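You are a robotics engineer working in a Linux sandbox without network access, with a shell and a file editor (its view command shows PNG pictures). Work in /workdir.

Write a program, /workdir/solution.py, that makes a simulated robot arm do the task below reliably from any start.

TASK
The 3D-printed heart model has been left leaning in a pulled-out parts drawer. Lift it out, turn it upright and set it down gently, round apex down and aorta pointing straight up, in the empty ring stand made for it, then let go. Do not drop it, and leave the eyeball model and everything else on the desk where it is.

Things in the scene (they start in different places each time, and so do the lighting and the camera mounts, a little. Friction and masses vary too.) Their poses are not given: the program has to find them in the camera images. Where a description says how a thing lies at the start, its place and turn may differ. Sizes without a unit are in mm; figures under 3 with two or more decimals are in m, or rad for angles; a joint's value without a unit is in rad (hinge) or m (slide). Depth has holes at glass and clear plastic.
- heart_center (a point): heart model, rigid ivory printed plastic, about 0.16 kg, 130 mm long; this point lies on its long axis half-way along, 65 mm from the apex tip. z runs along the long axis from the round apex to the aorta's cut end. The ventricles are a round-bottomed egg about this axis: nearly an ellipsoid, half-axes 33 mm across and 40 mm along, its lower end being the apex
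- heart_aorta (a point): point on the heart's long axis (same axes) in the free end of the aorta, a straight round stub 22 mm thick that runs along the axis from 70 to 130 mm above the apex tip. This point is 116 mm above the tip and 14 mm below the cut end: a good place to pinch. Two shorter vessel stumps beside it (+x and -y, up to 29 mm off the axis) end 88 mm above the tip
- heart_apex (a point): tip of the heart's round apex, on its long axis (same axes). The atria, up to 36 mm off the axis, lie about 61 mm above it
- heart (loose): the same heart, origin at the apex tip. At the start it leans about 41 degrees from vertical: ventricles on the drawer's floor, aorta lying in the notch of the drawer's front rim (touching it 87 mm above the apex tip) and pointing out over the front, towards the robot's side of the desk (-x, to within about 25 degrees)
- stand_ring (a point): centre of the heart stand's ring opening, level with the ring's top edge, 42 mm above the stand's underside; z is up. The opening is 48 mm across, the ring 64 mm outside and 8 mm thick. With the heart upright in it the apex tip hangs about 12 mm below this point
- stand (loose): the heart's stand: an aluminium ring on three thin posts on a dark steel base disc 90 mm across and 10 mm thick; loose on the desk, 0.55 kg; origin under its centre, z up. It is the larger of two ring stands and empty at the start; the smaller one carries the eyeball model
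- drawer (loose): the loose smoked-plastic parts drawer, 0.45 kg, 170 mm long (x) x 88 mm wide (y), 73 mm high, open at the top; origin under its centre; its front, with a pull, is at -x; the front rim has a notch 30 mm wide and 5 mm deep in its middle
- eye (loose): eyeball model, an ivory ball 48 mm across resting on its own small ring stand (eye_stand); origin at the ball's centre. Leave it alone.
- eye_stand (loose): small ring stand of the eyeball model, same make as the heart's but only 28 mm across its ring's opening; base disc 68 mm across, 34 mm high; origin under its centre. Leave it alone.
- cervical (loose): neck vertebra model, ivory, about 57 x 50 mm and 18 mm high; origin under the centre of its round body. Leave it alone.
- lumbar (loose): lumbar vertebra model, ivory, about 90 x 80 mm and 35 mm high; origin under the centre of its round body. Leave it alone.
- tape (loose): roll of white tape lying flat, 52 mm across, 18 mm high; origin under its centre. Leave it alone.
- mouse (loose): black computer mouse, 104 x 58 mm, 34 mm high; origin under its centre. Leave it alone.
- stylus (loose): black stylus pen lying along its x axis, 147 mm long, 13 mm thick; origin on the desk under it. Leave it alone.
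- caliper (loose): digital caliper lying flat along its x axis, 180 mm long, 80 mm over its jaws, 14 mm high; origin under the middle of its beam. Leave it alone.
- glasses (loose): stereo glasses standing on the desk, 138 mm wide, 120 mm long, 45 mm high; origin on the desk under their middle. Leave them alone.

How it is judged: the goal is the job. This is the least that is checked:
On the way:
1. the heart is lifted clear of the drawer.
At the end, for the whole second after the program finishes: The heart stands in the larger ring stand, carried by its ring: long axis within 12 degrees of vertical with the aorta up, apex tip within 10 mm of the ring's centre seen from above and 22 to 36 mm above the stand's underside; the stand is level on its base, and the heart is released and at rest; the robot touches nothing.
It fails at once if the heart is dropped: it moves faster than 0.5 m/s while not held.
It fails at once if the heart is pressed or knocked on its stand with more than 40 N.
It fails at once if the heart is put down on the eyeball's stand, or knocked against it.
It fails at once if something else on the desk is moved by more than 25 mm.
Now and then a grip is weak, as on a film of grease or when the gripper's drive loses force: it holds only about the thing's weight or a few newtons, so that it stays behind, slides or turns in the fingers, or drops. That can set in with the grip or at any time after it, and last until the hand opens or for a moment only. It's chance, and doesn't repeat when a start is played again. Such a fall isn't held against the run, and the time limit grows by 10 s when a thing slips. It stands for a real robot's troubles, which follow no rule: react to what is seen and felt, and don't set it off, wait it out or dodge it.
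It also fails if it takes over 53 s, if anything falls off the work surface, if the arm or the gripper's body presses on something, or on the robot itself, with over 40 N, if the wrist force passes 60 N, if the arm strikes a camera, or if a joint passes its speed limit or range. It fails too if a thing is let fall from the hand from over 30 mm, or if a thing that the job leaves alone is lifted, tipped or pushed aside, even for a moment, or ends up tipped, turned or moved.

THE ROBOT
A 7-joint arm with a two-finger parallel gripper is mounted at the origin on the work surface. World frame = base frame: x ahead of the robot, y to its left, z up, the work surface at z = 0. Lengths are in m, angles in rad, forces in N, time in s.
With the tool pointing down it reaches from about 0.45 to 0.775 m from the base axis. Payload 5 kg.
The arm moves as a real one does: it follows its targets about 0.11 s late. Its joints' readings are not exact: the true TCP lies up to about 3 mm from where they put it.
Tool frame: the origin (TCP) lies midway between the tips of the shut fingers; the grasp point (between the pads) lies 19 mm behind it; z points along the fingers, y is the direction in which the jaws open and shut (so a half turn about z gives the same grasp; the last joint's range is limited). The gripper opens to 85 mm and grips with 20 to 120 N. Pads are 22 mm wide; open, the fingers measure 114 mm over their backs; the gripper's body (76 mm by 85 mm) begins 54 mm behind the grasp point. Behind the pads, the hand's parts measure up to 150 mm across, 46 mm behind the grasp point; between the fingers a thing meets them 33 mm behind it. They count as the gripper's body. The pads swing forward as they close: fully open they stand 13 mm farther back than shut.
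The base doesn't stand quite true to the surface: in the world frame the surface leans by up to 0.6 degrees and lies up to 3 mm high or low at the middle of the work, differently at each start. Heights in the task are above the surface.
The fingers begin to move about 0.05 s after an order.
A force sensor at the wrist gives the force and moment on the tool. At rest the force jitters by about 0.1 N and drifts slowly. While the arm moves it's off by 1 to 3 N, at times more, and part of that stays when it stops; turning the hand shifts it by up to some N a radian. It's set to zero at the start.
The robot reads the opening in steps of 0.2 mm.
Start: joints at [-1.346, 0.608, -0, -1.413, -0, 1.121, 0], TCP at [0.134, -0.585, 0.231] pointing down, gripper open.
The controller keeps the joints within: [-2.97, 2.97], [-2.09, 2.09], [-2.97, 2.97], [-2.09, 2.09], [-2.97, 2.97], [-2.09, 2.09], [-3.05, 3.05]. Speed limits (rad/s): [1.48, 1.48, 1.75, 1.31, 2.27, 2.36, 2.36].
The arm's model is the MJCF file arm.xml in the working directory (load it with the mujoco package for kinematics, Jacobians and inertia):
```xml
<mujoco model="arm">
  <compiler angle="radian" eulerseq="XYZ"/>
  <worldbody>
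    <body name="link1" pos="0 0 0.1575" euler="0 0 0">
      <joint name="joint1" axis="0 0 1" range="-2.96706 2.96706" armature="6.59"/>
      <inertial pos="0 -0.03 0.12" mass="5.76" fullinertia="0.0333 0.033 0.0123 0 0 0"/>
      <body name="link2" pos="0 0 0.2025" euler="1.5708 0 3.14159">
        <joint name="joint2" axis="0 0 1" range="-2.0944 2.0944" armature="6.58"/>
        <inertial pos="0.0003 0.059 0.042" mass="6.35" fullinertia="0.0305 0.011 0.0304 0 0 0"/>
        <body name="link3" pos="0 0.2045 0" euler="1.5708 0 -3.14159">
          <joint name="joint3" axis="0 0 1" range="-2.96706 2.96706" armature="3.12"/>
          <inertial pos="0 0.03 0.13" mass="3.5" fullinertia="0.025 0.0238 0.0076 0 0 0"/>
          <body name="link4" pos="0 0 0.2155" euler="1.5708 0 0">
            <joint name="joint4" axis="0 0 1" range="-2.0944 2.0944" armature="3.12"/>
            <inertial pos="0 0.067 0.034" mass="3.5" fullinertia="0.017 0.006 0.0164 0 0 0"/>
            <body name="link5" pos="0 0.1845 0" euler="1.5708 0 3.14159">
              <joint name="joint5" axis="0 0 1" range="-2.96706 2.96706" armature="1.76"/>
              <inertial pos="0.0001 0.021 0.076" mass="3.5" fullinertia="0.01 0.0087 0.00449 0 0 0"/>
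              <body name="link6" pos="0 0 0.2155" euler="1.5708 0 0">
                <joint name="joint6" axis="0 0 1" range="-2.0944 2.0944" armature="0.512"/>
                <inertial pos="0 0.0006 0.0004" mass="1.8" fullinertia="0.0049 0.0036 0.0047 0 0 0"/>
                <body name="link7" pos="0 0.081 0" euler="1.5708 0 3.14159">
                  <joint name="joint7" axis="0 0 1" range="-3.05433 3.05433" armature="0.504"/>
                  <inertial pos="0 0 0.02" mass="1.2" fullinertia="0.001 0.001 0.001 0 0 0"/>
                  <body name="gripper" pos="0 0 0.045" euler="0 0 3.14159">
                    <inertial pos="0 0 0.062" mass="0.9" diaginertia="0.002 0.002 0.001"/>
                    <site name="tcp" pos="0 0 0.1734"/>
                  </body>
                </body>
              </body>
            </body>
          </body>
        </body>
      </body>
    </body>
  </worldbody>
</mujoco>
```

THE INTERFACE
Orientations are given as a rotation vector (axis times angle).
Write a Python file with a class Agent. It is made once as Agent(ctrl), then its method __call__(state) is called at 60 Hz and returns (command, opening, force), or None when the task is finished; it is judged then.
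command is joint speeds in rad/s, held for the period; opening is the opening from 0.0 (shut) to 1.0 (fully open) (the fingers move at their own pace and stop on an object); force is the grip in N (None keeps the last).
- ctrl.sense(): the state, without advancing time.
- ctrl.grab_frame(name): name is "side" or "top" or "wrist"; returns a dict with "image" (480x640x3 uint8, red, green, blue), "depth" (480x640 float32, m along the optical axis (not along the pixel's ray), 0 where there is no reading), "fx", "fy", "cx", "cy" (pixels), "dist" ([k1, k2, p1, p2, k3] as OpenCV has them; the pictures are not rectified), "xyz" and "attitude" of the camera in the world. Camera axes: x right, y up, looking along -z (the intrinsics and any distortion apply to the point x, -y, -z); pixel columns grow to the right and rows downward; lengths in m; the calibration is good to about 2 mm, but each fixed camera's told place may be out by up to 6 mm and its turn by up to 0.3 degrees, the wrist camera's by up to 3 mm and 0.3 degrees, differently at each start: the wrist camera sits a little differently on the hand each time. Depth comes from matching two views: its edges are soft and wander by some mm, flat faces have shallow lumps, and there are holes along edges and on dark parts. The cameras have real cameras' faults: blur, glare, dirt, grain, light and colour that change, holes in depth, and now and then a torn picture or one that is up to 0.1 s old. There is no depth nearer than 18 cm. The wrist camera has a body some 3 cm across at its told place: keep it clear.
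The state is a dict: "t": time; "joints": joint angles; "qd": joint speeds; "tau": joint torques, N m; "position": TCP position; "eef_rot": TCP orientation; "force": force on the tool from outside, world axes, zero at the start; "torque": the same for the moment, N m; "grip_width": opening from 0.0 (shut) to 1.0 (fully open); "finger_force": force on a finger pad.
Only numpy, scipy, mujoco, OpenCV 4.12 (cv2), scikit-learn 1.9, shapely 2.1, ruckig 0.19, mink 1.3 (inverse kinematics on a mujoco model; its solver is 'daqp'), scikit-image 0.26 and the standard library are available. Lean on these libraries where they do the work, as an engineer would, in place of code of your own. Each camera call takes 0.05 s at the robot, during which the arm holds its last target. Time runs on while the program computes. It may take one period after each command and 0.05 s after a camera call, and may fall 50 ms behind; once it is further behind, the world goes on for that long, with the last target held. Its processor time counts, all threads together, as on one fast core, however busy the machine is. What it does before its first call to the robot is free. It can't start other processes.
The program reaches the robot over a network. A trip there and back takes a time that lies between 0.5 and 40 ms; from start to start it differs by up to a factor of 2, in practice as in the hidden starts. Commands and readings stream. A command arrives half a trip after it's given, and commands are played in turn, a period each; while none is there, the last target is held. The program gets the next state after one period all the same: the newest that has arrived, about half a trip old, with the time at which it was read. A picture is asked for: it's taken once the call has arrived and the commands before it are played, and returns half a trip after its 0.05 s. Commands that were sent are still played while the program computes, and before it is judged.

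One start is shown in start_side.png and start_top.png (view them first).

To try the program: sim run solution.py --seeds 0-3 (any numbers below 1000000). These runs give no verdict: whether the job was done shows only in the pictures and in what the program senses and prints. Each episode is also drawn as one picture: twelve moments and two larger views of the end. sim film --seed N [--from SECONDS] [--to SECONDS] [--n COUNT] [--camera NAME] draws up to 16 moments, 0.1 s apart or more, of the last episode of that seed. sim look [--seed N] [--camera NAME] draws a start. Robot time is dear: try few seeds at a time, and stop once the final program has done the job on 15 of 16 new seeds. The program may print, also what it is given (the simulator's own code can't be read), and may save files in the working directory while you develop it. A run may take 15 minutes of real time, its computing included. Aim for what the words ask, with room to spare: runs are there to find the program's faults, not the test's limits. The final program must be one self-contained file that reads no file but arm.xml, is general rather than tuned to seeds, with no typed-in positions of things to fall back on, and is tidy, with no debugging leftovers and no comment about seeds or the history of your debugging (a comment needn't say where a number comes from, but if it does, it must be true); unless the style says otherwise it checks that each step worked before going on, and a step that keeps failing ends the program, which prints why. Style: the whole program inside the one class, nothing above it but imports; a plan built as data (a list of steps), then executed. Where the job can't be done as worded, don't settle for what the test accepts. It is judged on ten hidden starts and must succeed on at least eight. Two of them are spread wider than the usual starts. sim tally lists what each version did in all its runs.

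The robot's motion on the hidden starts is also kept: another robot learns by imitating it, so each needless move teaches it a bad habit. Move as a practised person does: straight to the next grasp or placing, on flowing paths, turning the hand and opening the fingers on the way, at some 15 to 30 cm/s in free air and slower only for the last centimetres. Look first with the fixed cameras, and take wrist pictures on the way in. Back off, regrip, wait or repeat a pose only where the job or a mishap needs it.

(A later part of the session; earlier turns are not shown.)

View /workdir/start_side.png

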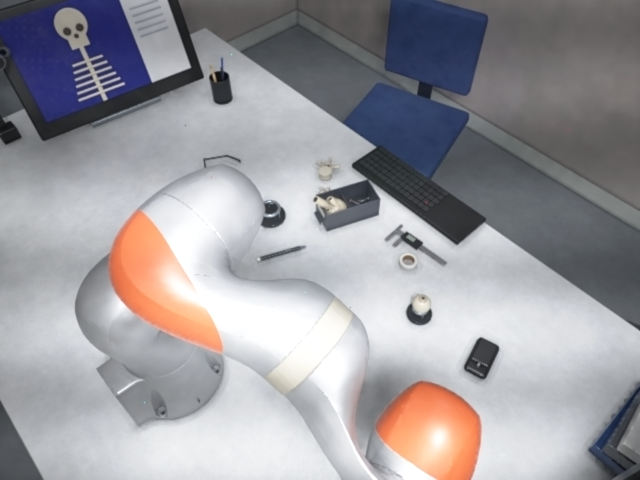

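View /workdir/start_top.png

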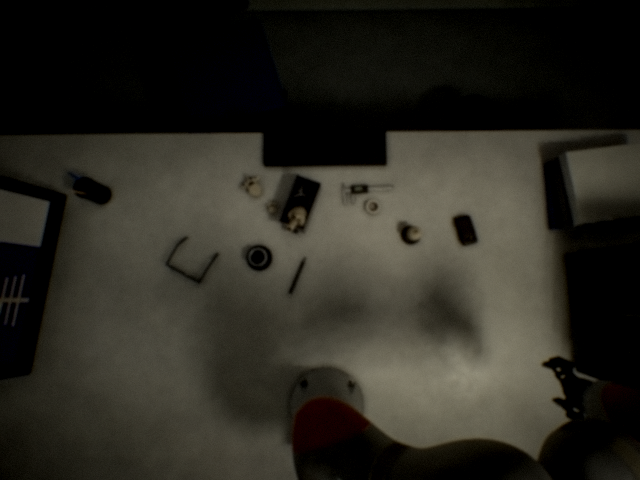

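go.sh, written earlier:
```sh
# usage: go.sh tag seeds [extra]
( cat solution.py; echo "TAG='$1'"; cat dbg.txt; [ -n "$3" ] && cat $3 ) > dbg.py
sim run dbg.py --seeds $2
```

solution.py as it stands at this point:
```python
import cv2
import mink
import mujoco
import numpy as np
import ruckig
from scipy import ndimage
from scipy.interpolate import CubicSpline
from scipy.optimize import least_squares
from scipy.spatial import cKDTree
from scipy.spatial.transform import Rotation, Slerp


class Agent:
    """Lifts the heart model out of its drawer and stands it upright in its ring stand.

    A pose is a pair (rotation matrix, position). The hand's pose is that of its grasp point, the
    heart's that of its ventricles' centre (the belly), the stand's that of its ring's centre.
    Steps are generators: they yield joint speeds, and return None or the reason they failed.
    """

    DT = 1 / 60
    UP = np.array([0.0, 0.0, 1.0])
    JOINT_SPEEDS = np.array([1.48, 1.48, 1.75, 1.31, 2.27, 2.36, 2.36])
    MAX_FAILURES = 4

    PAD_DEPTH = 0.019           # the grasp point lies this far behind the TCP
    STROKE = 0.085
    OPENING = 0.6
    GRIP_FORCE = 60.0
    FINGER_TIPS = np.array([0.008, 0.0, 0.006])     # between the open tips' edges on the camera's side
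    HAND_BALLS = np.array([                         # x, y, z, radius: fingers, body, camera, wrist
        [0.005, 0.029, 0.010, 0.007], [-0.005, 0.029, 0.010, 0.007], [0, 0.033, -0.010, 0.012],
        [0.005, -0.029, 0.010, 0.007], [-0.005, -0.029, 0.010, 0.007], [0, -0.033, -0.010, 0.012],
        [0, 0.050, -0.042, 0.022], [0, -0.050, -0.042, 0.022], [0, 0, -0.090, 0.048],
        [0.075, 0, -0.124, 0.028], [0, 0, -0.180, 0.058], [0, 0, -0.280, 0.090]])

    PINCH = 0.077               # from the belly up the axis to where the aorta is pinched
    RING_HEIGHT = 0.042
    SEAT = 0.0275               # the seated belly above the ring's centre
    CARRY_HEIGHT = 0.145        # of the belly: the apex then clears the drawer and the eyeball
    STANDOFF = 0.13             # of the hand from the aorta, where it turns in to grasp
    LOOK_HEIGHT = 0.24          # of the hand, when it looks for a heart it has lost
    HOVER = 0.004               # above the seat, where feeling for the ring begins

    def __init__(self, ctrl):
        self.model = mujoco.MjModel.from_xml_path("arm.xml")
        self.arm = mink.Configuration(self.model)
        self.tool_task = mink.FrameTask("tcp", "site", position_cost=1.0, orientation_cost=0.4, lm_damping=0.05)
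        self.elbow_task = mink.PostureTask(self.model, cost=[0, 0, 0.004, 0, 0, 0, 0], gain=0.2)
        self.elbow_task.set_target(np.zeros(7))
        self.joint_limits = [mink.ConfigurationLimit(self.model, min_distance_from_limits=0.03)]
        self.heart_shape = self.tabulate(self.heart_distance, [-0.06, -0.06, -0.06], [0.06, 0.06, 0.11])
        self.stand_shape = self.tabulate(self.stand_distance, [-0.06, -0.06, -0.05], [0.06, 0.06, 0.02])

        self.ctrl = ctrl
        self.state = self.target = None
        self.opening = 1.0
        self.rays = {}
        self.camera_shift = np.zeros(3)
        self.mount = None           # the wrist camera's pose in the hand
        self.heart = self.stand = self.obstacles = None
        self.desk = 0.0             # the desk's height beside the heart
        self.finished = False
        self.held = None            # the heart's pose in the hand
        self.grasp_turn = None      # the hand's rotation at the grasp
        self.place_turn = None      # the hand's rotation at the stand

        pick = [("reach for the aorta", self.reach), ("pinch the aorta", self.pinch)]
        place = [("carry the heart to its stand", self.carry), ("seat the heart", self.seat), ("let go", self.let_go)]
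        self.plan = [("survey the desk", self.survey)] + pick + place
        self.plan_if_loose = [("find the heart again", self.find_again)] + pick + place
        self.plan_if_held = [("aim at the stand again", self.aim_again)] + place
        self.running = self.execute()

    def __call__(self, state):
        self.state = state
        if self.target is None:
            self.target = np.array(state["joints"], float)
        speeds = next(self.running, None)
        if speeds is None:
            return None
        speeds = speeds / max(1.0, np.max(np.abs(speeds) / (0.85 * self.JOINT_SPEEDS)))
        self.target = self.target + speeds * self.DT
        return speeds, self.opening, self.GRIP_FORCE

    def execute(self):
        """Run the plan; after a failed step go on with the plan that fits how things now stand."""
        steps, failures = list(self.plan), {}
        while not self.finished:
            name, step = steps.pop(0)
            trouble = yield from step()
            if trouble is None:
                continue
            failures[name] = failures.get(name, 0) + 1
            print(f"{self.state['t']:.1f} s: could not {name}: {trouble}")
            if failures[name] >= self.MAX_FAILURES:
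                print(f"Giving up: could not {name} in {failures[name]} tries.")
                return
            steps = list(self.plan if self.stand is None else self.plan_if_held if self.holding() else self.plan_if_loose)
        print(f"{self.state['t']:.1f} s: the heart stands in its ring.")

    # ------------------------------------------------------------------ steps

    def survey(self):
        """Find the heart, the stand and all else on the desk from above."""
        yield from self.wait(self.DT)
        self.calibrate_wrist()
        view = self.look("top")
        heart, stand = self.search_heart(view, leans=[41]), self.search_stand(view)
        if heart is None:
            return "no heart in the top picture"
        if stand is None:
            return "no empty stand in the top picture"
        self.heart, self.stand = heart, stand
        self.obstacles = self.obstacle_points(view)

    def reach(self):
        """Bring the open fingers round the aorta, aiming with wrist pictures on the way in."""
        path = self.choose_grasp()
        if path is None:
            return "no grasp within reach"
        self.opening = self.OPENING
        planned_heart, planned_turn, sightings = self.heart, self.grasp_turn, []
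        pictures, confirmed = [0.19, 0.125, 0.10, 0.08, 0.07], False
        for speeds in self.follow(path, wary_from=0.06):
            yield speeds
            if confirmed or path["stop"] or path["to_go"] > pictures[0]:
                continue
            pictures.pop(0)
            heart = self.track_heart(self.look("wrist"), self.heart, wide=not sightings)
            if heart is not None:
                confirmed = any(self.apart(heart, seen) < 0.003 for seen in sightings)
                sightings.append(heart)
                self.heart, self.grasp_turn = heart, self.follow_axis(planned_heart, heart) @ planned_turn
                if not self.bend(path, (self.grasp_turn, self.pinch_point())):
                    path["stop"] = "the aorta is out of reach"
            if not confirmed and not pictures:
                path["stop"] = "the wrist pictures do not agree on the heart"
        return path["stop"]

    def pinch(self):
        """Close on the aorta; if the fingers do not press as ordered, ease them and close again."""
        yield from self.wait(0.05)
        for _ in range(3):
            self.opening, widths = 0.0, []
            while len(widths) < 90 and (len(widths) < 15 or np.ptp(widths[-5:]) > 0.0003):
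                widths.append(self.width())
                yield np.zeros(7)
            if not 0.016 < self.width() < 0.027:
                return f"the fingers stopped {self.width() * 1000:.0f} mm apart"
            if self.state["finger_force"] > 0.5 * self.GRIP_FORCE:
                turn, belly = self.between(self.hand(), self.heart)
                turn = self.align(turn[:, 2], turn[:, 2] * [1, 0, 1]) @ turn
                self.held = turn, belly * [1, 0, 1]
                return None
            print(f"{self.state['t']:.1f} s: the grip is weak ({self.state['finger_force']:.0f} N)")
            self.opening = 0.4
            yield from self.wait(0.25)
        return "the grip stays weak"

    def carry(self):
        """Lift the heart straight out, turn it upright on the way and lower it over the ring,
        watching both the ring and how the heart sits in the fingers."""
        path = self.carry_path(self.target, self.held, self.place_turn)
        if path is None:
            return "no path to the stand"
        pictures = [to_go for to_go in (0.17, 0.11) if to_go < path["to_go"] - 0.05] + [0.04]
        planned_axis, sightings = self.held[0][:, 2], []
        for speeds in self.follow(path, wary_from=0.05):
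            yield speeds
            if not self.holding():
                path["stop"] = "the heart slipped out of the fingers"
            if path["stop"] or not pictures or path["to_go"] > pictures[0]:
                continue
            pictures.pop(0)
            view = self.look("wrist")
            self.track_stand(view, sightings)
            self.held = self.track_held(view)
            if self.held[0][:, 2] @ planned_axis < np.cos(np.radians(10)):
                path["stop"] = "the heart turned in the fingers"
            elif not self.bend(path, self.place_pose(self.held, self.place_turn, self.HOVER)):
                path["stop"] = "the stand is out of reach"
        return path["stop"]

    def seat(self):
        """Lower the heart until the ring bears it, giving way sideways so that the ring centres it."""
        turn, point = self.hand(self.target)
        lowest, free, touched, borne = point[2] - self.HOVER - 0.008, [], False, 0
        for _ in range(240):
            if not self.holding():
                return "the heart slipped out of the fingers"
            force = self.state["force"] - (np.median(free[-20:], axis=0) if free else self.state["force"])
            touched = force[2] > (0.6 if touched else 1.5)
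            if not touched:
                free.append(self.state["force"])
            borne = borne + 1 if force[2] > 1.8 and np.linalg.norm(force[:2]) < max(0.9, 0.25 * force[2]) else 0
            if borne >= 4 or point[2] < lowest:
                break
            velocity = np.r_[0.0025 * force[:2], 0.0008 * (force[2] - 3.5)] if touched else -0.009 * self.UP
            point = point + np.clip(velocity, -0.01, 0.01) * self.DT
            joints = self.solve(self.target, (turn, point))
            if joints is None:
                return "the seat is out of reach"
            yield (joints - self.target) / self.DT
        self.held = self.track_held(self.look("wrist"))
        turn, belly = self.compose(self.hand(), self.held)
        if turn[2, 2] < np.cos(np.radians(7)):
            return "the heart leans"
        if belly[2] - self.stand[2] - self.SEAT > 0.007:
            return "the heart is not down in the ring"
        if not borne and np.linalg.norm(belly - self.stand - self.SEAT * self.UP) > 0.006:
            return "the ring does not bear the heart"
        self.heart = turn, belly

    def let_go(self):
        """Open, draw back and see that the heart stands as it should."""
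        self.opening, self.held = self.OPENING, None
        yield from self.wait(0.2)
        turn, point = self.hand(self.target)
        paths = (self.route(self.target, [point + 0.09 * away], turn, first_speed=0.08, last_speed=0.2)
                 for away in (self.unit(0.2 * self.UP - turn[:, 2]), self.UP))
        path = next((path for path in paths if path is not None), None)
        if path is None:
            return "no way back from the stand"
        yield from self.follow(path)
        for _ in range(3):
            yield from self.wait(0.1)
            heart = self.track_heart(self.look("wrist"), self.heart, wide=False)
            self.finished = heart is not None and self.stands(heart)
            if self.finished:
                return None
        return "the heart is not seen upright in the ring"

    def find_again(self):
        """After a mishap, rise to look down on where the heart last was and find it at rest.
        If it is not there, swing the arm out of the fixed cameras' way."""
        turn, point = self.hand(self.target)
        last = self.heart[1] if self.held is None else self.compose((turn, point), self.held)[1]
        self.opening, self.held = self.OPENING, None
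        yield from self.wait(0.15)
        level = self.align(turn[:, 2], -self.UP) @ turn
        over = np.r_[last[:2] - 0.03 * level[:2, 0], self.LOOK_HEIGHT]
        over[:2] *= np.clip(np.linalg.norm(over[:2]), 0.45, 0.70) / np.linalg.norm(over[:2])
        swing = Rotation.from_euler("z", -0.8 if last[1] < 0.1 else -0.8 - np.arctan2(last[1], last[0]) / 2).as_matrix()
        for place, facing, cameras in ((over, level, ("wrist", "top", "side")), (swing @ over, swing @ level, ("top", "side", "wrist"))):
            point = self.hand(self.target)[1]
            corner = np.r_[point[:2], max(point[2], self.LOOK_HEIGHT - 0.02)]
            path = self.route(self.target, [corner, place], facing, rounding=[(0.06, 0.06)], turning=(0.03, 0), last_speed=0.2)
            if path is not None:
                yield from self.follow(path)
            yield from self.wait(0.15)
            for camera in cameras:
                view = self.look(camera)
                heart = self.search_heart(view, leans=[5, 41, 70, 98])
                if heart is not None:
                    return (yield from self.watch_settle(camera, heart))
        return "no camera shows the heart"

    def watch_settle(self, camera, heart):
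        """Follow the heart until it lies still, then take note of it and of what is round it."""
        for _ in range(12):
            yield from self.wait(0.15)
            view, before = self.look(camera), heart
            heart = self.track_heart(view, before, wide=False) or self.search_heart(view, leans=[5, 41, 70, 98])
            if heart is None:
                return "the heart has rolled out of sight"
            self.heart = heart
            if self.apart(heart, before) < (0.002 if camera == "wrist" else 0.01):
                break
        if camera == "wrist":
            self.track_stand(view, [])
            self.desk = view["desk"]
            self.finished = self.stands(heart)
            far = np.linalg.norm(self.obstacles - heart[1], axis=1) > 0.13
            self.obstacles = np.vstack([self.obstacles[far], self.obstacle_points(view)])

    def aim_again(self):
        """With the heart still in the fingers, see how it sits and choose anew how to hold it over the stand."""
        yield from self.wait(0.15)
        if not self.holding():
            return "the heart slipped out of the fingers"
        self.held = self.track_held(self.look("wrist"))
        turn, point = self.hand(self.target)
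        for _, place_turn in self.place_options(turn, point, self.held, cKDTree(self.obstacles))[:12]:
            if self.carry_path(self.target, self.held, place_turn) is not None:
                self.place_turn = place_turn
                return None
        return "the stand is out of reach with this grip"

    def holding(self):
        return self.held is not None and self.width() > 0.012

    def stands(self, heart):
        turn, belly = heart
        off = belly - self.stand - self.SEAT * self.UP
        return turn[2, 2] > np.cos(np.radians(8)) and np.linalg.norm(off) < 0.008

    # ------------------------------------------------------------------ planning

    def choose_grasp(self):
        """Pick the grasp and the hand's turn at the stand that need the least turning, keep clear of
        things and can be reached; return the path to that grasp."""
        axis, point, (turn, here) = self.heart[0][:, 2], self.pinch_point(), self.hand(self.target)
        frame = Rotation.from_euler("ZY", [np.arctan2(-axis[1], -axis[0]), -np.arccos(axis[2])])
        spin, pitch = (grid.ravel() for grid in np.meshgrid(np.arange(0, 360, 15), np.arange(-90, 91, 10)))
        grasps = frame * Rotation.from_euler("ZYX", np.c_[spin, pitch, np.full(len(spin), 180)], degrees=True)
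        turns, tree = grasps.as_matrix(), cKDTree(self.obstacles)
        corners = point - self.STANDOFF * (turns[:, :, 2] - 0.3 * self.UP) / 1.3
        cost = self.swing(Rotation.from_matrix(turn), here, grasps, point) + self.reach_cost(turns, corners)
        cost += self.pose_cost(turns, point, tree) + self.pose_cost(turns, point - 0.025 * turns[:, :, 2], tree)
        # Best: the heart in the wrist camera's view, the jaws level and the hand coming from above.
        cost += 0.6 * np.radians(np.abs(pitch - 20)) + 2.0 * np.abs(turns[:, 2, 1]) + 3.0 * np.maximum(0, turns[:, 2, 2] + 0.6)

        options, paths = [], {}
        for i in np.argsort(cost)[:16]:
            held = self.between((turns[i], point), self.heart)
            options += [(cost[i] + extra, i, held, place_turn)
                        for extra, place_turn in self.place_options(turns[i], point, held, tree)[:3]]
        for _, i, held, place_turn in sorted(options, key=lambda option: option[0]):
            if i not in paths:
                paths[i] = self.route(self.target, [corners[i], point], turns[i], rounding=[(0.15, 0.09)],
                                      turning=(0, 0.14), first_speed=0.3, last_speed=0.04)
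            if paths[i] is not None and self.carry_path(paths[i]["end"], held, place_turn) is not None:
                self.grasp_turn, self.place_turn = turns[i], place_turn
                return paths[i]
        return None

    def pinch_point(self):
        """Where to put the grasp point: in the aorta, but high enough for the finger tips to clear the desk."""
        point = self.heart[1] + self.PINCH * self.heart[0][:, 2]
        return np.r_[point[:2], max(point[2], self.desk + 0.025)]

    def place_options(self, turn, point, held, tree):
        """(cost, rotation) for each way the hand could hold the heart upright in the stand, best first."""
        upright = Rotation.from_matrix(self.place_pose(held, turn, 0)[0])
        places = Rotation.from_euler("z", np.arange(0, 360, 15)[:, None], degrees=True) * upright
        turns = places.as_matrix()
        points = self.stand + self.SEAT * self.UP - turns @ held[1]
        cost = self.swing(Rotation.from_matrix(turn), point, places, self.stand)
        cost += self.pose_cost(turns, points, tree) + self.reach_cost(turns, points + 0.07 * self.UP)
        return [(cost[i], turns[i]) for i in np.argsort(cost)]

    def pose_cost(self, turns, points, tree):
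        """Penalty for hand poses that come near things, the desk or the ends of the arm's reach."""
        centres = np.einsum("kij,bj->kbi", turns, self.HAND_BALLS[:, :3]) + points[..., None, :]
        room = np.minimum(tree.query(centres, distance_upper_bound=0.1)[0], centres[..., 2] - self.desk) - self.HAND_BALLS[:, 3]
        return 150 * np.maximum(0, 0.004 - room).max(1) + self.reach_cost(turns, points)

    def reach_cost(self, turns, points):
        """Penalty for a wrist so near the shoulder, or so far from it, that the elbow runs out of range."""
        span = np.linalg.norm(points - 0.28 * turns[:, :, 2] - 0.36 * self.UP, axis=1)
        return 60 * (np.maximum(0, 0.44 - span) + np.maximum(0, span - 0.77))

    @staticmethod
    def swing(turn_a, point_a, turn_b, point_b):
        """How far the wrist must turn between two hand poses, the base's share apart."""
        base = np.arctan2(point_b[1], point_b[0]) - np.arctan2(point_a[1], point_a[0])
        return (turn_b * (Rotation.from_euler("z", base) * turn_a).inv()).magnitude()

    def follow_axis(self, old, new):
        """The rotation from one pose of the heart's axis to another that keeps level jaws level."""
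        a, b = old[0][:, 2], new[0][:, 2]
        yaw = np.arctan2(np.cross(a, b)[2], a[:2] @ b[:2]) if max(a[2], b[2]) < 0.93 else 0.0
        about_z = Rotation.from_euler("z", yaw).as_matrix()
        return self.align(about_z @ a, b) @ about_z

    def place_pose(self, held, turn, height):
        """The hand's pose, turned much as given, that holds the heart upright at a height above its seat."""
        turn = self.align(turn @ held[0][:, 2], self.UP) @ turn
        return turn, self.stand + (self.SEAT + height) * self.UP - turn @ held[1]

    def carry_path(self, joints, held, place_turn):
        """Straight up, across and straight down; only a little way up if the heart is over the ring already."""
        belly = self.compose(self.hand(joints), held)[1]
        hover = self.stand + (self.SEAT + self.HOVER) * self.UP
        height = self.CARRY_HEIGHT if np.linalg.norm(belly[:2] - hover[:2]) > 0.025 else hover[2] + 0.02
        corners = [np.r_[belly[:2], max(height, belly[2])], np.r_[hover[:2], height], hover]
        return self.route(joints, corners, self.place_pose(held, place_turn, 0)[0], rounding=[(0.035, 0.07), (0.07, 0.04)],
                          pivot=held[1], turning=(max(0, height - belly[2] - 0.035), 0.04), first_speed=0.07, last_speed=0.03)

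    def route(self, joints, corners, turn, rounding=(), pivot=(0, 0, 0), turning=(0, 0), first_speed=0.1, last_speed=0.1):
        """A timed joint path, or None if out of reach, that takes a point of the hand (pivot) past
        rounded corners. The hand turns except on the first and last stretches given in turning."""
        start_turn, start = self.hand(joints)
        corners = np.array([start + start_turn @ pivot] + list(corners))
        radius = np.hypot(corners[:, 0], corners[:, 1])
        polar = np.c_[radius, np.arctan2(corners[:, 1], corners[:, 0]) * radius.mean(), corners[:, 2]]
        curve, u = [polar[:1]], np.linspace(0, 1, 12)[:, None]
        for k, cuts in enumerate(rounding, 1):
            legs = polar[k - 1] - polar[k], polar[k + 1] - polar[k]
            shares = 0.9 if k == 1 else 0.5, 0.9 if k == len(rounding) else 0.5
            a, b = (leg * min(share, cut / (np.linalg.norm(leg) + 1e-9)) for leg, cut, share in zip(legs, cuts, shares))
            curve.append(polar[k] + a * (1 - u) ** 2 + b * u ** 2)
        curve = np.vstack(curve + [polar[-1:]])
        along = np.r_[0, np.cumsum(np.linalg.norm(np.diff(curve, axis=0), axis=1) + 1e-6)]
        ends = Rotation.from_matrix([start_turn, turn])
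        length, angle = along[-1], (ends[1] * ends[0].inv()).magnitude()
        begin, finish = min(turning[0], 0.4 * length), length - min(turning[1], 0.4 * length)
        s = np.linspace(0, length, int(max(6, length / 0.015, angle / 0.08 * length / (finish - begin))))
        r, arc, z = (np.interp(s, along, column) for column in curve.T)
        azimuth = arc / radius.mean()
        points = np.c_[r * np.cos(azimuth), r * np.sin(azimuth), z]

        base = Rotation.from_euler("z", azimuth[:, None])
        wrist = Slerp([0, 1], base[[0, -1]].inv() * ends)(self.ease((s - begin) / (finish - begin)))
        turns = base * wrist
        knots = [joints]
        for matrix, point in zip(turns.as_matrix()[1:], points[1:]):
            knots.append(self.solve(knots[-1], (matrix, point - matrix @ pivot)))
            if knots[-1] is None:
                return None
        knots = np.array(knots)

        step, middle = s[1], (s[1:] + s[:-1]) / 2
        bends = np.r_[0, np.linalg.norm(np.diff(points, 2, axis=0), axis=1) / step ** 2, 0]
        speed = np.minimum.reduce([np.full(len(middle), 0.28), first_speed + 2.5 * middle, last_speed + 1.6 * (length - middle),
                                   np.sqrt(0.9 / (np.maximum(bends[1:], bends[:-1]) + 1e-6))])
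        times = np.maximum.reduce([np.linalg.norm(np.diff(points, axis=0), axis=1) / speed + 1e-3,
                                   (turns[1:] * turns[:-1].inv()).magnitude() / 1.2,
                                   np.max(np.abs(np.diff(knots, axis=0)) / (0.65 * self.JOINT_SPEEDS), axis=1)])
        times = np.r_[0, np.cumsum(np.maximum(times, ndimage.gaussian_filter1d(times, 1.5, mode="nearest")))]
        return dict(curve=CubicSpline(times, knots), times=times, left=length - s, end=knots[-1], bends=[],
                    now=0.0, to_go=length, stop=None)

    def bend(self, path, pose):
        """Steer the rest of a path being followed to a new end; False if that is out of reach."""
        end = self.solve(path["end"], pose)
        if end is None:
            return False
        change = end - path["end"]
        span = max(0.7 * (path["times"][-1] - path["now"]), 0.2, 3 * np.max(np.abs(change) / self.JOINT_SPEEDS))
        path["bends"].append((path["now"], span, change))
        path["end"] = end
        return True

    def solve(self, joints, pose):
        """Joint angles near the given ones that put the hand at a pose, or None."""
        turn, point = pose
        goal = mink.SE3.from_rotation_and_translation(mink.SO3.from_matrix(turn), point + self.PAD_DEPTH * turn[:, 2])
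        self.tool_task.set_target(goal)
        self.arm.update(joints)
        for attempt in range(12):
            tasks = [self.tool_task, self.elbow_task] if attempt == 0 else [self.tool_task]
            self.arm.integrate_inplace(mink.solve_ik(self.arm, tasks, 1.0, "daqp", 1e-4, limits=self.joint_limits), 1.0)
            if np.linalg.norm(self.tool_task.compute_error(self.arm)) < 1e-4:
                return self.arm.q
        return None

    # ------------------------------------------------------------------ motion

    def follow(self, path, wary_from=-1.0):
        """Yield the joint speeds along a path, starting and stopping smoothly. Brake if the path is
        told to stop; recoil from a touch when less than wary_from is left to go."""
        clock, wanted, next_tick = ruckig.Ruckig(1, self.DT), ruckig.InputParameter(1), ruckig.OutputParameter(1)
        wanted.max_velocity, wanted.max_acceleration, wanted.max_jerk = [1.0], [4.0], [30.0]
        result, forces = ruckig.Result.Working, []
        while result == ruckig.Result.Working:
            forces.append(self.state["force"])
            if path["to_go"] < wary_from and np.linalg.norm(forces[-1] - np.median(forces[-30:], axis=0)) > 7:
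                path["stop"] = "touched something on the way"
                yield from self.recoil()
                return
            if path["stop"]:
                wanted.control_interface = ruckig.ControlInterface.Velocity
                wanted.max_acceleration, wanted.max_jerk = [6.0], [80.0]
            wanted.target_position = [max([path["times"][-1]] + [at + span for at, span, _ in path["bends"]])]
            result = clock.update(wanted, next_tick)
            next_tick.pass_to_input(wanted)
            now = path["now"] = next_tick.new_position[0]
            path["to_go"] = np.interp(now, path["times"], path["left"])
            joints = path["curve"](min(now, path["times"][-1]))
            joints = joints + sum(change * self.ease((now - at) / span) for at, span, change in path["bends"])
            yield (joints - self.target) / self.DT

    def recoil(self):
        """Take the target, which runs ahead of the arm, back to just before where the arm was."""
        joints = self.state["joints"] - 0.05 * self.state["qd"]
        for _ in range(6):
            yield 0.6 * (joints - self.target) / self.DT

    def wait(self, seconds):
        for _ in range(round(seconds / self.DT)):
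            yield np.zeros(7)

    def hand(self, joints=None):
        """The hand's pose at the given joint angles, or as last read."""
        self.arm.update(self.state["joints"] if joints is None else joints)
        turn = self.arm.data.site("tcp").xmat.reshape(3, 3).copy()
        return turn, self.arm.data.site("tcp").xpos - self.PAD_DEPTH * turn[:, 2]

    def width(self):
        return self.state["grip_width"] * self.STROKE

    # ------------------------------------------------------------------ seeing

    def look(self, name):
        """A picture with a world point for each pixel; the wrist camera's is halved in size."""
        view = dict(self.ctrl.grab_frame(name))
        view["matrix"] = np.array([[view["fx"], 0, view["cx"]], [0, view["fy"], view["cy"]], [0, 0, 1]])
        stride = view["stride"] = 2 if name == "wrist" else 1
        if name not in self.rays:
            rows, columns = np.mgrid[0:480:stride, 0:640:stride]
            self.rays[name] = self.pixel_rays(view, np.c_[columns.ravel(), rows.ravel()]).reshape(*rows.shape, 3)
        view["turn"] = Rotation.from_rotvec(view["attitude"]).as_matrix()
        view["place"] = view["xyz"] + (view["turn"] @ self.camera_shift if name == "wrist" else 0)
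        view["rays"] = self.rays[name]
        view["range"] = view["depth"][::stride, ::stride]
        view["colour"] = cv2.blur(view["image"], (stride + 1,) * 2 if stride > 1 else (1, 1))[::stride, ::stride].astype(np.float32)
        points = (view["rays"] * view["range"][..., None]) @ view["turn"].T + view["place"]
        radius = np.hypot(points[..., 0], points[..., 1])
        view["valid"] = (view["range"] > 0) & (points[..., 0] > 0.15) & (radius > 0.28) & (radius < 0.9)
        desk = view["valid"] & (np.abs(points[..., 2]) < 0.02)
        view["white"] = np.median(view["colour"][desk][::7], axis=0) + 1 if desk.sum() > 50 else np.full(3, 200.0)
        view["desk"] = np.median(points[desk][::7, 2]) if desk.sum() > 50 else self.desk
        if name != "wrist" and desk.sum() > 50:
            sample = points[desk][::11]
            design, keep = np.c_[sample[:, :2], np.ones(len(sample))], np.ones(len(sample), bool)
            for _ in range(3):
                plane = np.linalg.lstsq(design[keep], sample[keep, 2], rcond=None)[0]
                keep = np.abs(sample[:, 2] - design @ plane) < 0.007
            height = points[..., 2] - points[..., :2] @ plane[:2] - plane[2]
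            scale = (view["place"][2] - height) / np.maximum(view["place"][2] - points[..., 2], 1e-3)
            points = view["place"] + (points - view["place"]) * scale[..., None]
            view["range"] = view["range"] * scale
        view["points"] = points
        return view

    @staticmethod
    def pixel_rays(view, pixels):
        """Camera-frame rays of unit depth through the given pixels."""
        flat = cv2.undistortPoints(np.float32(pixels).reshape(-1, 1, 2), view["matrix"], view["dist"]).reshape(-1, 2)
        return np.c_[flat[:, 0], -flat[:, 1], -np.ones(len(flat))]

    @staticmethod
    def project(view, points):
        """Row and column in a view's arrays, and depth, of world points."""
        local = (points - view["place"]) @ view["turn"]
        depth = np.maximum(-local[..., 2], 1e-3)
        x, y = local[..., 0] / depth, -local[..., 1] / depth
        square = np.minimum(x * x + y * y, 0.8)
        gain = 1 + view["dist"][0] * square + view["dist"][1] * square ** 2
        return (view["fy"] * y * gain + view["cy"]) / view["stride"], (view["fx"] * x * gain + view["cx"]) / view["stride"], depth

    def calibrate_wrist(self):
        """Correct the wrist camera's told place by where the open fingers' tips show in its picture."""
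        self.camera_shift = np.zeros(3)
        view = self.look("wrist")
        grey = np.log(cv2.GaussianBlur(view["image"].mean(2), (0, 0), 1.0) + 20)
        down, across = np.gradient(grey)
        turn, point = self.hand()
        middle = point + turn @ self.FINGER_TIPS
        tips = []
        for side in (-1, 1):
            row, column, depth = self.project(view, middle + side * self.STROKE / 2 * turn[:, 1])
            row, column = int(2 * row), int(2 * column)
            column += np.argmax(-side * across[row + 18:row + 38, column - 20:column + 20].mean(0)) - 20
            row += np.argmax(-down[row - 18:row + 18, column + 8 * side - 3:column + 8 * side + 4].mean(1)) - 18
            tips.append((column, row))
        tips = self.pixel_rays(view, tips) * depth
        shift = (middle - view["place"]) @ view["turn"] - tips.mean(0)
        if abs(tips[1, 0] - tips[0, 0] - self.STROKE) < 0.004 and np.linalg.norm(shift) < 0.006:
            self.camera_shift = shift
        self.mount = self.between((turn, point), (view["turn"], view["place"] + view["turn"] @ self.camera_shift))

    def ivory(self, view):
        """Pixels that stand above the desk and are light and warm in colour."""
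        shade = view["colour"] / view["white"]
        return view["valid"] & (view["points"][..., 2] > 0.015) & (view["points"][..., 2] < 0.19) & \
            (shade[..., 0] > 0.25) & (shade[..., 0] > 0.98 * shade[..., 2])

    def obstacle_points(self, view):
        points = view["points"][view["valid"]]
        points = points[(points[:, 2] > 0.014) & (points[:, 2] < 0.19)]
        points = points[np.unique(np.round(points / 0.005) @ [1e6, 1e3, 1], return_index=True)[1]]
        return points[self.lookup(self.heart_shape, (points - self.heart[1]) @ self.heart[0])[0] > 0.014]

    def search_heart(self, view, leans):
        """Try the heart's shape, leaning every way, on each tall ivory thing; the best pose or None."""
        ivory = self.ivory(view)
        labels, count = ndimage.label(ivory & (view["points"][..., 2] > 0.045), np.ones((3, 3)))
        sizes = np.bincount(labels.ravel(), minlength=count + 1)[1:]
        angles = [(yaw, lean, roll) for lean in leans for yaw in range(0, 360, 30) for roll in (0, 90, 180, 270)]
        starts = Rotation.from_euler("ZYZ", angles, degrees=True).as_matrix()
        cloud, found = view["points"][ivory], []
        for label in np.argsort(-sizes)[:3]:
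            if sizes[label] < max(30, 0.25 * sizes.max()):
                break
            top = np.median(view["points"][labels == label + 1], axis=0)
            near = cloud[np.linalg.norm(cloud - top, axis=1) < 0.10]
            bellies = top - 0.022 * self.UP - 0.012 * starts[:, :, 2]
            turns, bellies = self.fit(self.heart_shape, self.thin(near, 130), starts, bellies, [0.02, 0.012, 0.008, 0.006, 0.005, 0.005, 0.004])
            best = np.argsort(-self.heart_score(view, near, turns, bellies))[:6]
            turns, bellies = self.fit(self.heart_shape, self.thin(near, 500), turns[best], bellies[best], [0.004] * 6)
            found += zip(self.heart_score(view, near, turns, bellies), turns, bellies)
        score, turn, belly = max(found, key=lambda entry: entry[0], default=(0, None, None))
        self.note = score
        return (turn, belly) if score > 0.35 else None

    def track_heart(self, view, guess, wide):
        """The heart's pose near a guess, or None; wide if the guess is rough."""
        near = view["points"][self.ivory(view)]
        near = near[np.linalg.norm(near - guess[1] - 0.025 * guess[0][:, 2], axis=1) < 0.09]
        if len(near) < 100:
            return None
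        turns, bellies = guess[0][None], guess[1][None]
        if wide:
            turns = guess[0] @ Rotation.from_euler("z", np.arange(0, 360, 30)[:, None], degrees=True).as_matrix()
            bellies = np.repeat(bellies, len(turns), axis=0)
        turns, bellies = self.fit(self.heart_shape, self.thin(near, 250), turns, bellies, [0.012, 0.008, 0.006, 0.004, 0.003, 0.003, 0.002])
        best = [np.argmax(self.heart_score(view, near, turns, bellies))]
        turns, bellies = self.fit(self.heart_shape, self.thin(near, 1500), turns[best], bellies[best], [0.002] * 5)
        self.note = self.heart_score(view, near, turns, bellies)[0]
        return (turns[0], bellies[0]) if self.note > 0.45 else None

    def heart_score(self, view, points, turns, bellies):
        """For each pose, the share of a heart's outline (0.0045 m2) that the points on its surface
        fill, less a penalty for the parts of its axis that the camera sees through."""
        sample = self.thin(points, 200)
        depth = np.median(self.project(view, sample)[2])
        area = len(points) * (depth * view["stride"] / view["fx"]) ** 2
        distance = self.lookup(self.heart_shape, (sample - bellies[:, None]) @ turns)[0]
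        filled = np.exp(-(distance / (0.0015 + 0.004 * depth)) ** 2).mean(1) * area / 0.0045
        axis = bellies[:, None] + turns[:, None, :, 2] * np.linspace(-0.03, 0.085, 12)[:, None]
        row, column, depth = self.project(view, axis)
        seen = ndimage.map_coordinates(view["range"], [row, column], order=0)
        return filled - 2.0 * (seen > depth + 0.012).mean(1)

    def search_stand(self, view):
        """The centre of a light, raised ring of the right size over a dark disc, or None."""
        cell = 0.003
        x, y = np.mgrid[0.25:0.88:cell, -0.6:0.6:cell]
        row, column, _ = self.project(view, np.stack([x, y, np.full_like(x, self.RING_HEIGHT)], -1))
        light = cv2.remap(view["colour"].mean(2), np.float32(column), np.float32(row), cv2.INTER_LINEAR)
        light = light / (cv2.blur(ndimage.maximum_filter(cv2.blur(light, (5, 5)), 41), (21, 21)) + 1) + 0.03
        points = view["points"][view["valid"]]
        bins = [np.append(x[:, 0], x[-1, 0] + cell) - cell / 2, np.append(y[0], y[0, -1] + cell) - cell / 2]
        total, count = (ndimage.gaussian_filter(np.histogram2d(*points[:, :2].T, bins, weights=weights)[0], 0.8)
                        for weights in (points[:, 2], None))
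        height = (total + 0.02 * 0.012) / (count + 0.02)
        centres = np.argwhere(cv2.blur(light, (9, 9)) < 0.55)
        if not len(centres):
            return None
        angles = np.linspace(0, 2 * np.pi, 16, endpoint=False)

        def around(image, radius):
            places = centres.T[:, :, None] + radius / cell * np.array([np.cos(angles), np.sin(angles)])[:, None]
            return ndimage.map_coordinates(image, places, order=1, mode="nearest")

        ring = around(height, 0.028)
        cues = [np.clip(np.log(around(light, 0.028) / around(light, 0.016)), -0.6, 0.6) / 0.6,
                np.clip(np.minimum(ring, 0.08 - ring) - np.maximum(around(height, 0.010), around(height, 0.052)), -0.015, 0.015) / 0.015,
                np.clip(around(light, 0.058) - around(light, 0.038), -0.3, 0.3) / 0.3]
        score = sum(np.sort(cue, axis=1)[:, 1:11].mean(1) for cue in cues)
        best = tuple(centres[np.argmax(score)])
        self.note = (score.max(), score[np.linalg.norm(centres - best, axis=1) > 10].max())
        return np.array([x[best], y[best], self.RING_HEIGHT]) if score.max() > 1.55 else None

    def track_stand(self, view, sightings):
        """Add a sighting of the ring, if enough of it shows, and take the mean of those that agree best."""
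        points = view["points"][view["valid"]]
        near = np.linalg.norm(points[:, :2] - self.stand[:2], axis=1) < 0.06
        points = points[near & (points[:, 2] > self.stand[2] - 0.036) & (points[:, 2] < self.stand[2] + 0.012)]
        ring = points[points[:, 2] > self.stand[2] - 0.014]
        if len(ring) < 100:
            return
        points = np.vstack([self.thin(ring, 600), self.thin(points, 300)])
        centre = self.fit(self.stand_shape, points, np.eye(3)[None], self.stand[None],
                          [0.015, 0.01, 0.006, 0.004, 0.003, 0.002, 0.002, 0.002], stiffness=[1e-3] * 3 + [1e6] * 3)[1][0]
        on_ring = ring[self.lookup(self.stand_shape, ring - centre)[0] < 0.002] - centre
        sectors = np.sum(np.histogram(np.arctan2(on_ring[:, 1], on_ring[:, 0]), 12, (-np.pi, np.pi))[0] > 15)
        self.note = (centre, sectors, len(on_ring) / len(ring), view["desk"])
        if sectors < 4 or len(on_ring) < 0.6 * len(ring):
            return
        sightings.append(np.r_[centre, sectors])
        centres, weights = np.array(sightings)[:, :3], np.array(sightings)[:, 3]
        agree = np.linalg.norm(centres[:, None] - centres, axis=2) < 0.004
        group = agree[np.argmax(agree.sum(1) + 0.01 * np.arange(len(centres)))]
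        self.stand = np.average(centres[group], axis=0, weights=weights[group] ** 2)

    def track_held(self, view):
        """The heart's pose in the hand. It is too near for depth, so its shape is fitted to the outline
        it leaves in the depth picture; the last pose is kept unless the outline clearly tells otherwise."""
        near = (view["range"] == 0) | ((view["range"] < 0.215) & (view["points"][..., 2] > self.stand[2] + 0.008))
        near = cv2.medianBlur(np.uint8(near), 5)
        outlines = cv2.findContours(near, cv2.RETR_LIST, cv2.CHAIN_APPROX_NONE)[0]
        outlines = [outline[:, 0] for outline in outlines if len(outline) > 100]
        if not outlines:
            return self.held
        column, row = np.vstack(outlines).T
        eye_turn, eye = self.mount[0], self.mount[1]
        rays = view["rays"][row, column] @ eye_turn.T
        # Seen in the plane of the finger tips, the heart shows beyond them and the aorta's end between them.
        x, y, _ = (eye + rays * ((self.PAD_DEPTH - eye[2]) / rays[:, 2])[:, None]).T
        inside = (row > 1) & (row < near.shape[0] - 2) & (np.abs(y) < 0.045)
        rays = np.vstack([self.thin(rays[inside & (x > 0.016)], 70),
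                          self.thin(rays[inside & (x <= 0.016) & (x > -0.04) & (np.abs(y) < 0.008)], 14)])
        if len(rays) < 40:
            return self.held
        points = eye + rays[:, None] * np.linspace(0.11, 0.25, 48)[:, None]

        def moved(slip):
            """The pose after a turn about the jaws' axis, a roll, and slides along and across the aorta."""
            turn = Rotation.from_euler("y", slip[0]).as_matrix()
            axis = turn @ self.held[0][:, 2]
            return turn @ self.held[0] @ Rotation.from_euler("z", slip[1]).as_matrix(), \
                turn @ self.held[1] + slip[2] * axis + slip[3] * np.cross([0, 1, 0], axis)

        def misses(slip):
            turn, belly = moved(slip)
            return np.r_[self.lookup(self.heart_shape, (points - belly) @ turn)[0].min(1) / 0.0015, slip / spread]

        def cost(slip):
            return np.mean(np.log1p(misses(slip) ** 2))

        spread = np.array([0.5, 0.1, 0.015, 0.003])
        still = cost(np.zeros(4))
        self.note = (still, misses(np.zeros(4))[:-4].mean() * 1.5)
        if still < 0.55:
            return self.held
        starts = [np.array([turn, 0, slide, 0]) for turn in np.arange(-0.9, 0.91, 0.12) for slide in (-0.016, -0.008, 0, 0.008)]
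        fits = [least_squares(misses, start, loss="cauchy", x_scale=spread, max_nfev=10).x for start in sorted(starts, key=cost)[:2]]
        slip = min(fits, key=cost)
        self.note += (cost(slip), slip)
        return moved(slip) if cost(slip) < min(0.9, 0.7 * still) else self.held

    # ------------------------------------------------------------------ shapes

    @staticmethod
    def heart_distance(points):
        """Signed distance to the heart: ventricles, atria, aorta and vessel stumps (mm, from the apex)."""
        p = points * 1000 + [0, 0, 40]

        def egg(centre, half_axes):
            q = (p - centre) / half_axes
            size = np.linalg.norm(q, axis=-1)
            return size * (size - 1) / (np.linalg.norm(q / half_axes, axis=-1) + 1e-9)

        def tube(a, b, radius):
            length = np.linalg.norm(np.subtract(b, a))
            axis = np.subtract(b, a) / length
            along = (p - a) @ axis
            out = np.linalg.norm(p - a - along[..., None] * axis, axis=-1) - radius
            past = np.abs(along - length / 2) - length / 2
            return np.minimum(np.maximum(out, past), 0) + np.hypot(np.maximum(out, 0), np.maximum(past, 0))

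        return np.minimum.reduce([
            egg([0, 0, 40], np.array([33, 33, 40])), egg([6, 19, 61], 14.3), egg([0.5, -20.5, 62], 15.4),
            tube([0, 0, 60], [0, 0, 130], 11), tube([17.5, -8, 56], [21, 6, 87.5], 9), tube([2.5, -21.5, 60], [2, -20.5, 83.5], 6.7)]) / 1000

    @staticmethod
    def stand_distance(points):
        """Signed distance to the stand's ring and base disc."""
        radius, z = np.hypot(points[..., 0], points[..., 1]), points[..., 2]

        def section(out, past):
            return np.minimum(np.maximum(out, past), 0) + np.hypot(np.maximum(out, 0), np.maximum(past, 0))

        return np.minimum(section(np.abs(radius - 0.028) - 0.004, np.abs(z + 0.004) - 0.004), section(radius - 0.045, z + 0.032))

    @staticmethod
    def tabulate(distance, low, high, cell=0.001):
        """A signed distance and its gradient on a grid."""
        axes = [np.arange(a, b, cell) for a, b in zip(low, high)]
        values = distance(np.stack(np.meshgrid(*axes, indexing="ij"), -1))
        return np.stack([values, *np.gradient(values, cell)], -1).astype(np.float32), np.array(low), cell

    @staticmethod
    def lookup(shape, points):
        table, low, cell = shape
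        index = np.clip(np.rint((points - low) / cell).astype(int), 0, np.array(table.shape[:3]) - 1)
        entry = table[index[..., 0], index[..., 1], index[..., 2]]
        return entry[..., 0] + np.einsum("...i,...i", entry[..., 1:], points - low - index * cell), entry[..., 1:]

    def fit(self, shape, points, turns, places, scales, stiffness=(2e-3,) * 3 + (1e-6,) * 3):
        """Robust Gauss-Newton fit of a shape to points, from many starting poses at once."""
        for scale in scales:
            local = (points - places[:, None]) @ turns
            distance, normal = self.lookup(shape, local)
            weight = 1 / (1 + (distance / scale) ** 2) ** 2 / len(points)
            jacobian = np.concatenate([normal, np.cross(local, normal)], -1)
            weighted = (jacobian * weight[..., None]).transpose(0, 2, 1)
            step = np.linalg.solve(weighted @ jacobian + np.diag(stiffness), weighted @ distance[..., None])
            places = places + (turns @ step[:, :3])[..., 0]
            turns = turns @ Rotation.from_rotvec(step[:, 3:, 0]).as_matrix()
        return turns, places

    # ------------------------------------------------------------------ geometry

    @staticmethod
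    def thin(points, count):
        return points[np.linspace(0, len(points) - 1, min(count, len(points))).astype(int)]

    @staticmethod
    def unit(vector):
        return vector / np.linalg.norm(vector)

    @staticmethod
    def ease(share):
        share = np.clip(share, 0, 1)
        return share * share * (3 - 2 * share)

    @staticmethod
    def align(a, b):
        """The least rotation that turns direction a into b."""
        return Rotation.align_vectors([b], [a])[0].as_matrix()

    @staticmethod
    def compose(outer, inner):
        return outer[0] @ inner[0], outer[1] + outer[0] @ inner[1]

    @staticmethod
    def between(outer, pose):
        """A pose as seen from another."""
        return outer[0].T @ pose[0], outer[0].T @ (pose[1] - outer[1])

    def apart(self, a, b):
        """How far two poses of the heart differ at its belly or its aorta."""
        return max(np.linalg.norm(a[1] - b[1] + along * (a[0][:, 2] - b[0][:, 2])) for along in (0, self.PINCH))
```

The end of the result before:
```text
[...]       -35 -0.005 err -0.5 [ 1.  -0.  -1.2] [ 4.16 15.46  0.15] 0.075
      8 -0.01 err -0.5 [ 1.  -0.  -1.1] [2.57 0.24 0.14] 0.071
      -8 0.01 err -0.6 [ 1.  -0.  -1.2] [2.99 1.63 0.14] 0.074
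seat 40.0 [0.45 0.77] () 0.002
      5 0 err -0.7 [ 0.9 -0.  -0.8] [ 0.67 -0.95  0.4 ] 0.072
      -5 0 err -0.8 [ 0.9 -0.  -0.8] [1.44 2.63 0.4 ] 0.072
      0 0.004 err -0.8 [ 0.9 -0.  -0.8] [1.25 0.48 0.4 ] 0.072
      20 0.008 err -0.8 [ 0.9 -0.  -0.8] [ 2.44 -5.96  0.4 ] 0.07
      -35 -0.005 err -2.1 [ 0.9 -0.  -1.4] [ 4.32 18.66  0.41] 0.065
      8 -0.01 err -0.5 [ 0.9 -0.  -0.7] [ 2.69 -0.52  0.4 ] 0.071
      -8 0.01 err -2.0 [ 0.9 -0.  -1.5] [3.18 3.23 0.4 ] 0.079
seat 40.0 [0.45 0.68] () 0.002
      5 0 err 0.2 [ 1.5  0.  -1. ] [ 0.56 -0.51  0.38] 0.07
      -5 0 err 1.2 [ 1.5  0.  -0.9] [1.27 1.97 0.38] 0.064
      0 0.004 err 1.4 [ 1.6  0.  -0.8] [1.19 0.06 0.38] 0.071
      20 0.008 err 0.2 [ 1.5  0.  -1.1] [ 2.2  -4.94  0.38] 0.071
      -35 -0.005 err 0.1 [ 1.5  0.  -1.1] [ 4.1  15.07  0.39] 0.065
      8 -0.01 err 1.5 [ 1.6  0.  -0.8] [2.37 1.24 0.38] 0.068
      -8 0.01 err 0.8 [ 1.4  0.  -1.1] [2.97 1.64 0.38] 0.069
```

```bash
cd /workdir; sed -i 's/if still < 0.55:/if still < 0.6:/' solution.py; bash go.sh b 3-8 2>&1 | sed 's/np.float64//g;s/np.int64//g;s/array//g' | sed -E 's/([0-9]\.[0-9]{4})[0-9]+/\1/g'
```

```text
seed 3: ran (12.03 s, 0.15 s of it while the program computed)
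  peaks (forces smoothed over 0.04 s; joint_speed as a share of its limit): {'wrist_N': 6.52, 'joint_speed': 0.65}
  printed:
    data/r_b_1799213847766.pkl
    [0.00] survey the desk
       search (([-158.7,   43.3,  -90.3]), ([556.1, -25.7,  38.5]))
       search stand [0.466 0.366 0.042] ((2.4519), (1.2811))
    [0.02] reach for the aorta
       heart (([-158.8,   42.5,  175.3]), ([554.7, -14.2,  39.4])) 0.87
       heart (([-159. ,   42.3,  175.1]), ([554.6, -14.6,  39. ])) 0.86
    [4.36] pinch the aorta
    [4.78] carry the heart to its stand
       stand None 0.8590
       held ((30.0), ([38.5, -0. , 66.7])) was 30.0 [38.5 -0.  66.7] ((0.3252), (0.2996))
       stand None (([0.4613, 0.3705, 0.0428]), (3), 0.9397, (0.0006))
       held ((30.0), ([38.5, -0. , 66.7])) was 30.0 [38.5 -0.  66.7] ((0.3926), (0.4723))
       stand None (([0.4637, 0.3687, 0.0425]), (6), 0.8787, (0.0005))
       held ((30.0), ([38.5, -0. , 66.7])) was 30.0 [38.5 -0.  66.7] ((0.4007), (0.2476))
    [8.64] seat the heart
       held ((30.0), ([38.5, -0. , 66.7])) was 30.0 [38.5 -0.  66.7] ((0.3626), (0.1262))
    [9.32] let go
       heart (([145.3,   1.1, -83.9]), ([463.9, 369.2,  69.1])) 0.79
    10.7 s: the heart stands in its ring.
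seed 4: ran (11.17 s, 0.17 s of it while the program computed)
  peaks (forces smoothed over 0.04 s; joint_speed as a share of its limit): {'wrist_N': 6.0, 'joint_speed': 0.59}
  printed:
    data/r_b_1799213847876.pkl
    [0.00] survey the desk
       search (([163.5,  41.4, 173. ]), ([ 498.6, -314.8,   36.2]))
       search stand [ 0.715 -0.015  0.042] ((2.8768), (1.1086))
    [0.02] reach for the aorta
       heart (([166. ,  41.3, 176.2]), ([ 501.2, -308.2,   39.7])) 0.91
       heart (([165.5,  41.8, 176.7]), ([ 501.2, -309.6,   39.4])) 0.89
    [3.44] pinch the aorta
    [3.86] carry the heart to its stand
       stand None 0.8881
       held ((30.0), ([38.5, -0. , 66.7])) was 30.0 [38.5 -0.  66.7] ((0.3667), (0.7168))
       stand None ((0.3667), (0.7168))
       held ((30.0), ([38.5, -0. , 66.7])) was 30.0 [38.5 -0.  66.7] ((0.4151), (0.9482))
       stand None (([ 0.7146, -0.019 ,  0.0417]), (6), 0.8937, (0.0025))
       held ((30.0), ([38.5, -0. , 66.7])) was 30.0 [38.5 -0.  66.7] ((0.3852), (0.7593))
    [7.79] seat the heart
       held ((30.0), ([38.5, -0. , 66.7])) was 30.0 [38.5 -0.  66.7] ((0.3509), (0.6260))
    [8.46] let go
       heart (([130.1,   0.5, -60.1]), ([715.1, -18.2,  68.6])) 0.81
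    9.8 s: the heart stands in its ring.
seed 5: ran (14.52 s, 0.23 s of it while the program computed)
  peaks (forces smoothed over 0.04 s; joint_speed as a share of its limit): {'wrist_N': 5.86, 'joint_speed': 0.44}
  printed:
    data/r_b_1799213847779.pkl
    [0.00] survey the desk
       search (([ 170.9,   47.1, -172.2]), ([436.6, 325.7,  36.7]))
       search stand [ 0.577 -0.264  0.042] ((2.7633), (0.9326))
    [0.02] reach for the aorta
       heart None -0.1
       heart (([-178.8,   41.7,  168.2]), ([426.4, 331.7,  39.6])) 0.78
       heart (([-178.6,   41.8,  168.3]), ([426.4, 331.5,  39.5])) 0.84
    [6.08] pinch the aorta
    [6.50] carry the heart to its stand
       stand None 0.8368
       held ((25.9), ([35. ,  0. , 67.4])) was 30.0 [38.5  0.  66.7] ((0.7800), (-0.6641), (0.2790), ([-0.0713,  0.036 ,  0.0011, -0.0021]))
       stand None ((0.7800), (-0.6641), (0.2790), ([-0.0713,  0.036 ,  0.0011, -0.0021]))
       held ((25.9), ([35. ,  0. , 67.4])) was 25.9 [35.   0.  67.4] ((0.2477), (0.2866))
       stand None (([ 0.5755, -0.2596,  0.039 ]), (7), 0.9358, (-0.0007))
       held ((25.9), ([35. ,  0. , 67.4])) was 25.9 [35.   0.  67.4] ((0.2242), (0.2408))
    [11.32] seat the heart
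       held ((25.9), ([35. ,  0. , 67.4])) was 25.9 [35.   0.  67.4] ((0.2236), (0.0755))
    [11.82] let go
       heart (([-52.3,   0.5, -28. ]), ([ 574.9, -259.4,   66.3])) 0.77
    13.2 s: the heart stands in its ring.
seed 6: ran (13.3 s, 0.15 s of it while the program computed)
  peaks (forces smoothed over 0.04 s; joint_speed as a share of its limit): {'wrist_N': 9.67, 'joint_speed': 0.46}
  printed:
    data/r_b_1799213847990.pkl
    [0.00] survey the desk
       search (([-168.8,   44.3,  -77. ]), ([463.4, 230.1,  40.4]))
       search stand [ 0.565 -0.309  0.042] ((2.8953), (1.2765))
    [0.02] reach for the aorta
       heart (([-166.1,   41.1, -171.3]), ([465.8, 235.6,  43.5])) 0.97
       heart (([-166.3,   41.3, -170.7]), ([466.6, 235. ,  43.1])) 0.87
    [5.44] pinch the aorta
    [5.86] carry the heart to its stand
       stand None 0.8713
       held ((40.0), ([49.5,  0. , 59. ])) was 40.0 [49.5  0.  59. ] ((0.3586), (0.7758))
       stand None ((0.3586), (0.7758))
       held ((40.0), ([49.5,  0. , 59. ])) was 40.0 [49.5  0.  59. ] ((0.4720), (0.9789))
       stand None (([ 0.5648, -0.3034,  0.0452]), (3), 0.7727, (0.0050))
       held ((40.0), ([49.5,  0. , 59. ])) was 40.0 [49.5  0.  59. ] ((0.4002), (0.8158))
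    [10.34] seat the heart
       held ((40.0), ([49.5,  0. , 59. ])) was 40.0 [49.5  0.  59. ] ((0.4838), (1.0597))
    [10.59] let go
       heart (([-99.4,   0.8,  14.7]), ([ 564.6, -309.2,   72.3])) 0.85
    11.9 s: the heart stands in its ring.
seed 7: ran (12.66 s, 0.13 s of it while the program computed)
  peaks (forces smoothed over 0.04 s; joint_speed as a share of its limit): {'wrist_N': 7.37, 'joint_speed': 0.65}
  printed:
    data/r_b_1799213878852.pkl
    [0.00] survey the desk
       search (([164.1,  45.5, 172.5]), ([575.9, 103. ,  40.4]))
       search stand [ 0.565 -0.282  0.042] ((2.7901), (1.2483))
    [0.02] reach for the aorta
       heart (([169.5,  41.8, 170.8]), ([571.4, 109.3,  40.4])) 0.82
       heart (([169.9,  41.4, 169.4]), ([571.7, 108.6,  40.2])) 0.77
    [5.08] pinch the aorta
    [5.49] carry the heart to its stand
       stand None 0.7666
       held ((30.0), ([38.5,  0. , 66.7])) was 30.0 [38.5  0.  66.7] ((0.4963), (0.8973))
       stand None ((0.4963), (0.8973))
       held ((30.0), ([38.5,  0. , 66.7])) was 30.0 [38.5  0.  66.7] ((0.5687), (0.9729))
       stand None (([ 0.5606, -0.2793,  0.0418]), (6), 0.8642, (0.0023))
       held ((30.0), ([38.5,  0. , 66.7])) was 30.0 [38.5  0.  66.7] ((0.5333), (0.9870))
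    [9.38] seat the heart
       held ((30.0), ([38.5,  0. , 66.7])) was 30.0 [38.5  0.  66.7] ((0.4195), (0.6588))
    [9.95] let go
       heart (([  84.7,    0.5, -155.5]), ([ 560.6, -280.7,   69.3])) 0.81
    11.3 s: the heart stands in its ring.
seed 8: ran (2.23 s, 0.39 s of it while the program computed)
  peaks (forces smoothed over 0.04 s; joint_speed as a share of its limit): {'wrist_N': 0.03, 'joint_speed': 0.0}
  printed:
    data/r_b_1799213879076.pkl
    [0.00] survey the desk
       search None
       search stand [ 0.472 -0.03   0.042] ((2.6887), (1.3198))
    0.0 s: could not survey the desk: no heart in the top picture
    [0.02] survey the desk
       search None
       search stand [ 0.472 -0.027  0.042] ((2.8900), (1.2964))
    0.3 s: could not survey the desk: no heart in the top picture
    [0.26] survey the desk
       search None
       search stand [ 0.472 -0.03   0.042] ((2.9759), (1.2188))
    0.5 s: could not survey the desk: no heart in the top picture
    [0.48] survey the desk
       search None
       search stand [ 0.472 -0.027  0.042] ((2.9623), (1.3754))
    0.7 s: could not survey the desk: no heart in the top picture
    Giving up: could not survey the desk in 4 tries.
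seed 3 drawn, picture: /workdir/pics/film_14_3.png
seed 4 drawn, picture: /workdir/pics/film_14_4.png
seed 5 drawn, picture: /workdir/pics/film_14_5.png
seed 6 drawn, picture: /workdir/pics/film_14_6.png
seed 7 drawn, picture: /workdir/pics/film_14_7.png
seed 8 drawn, picture: /workdir/pics/film_14_8.png
6 run
```

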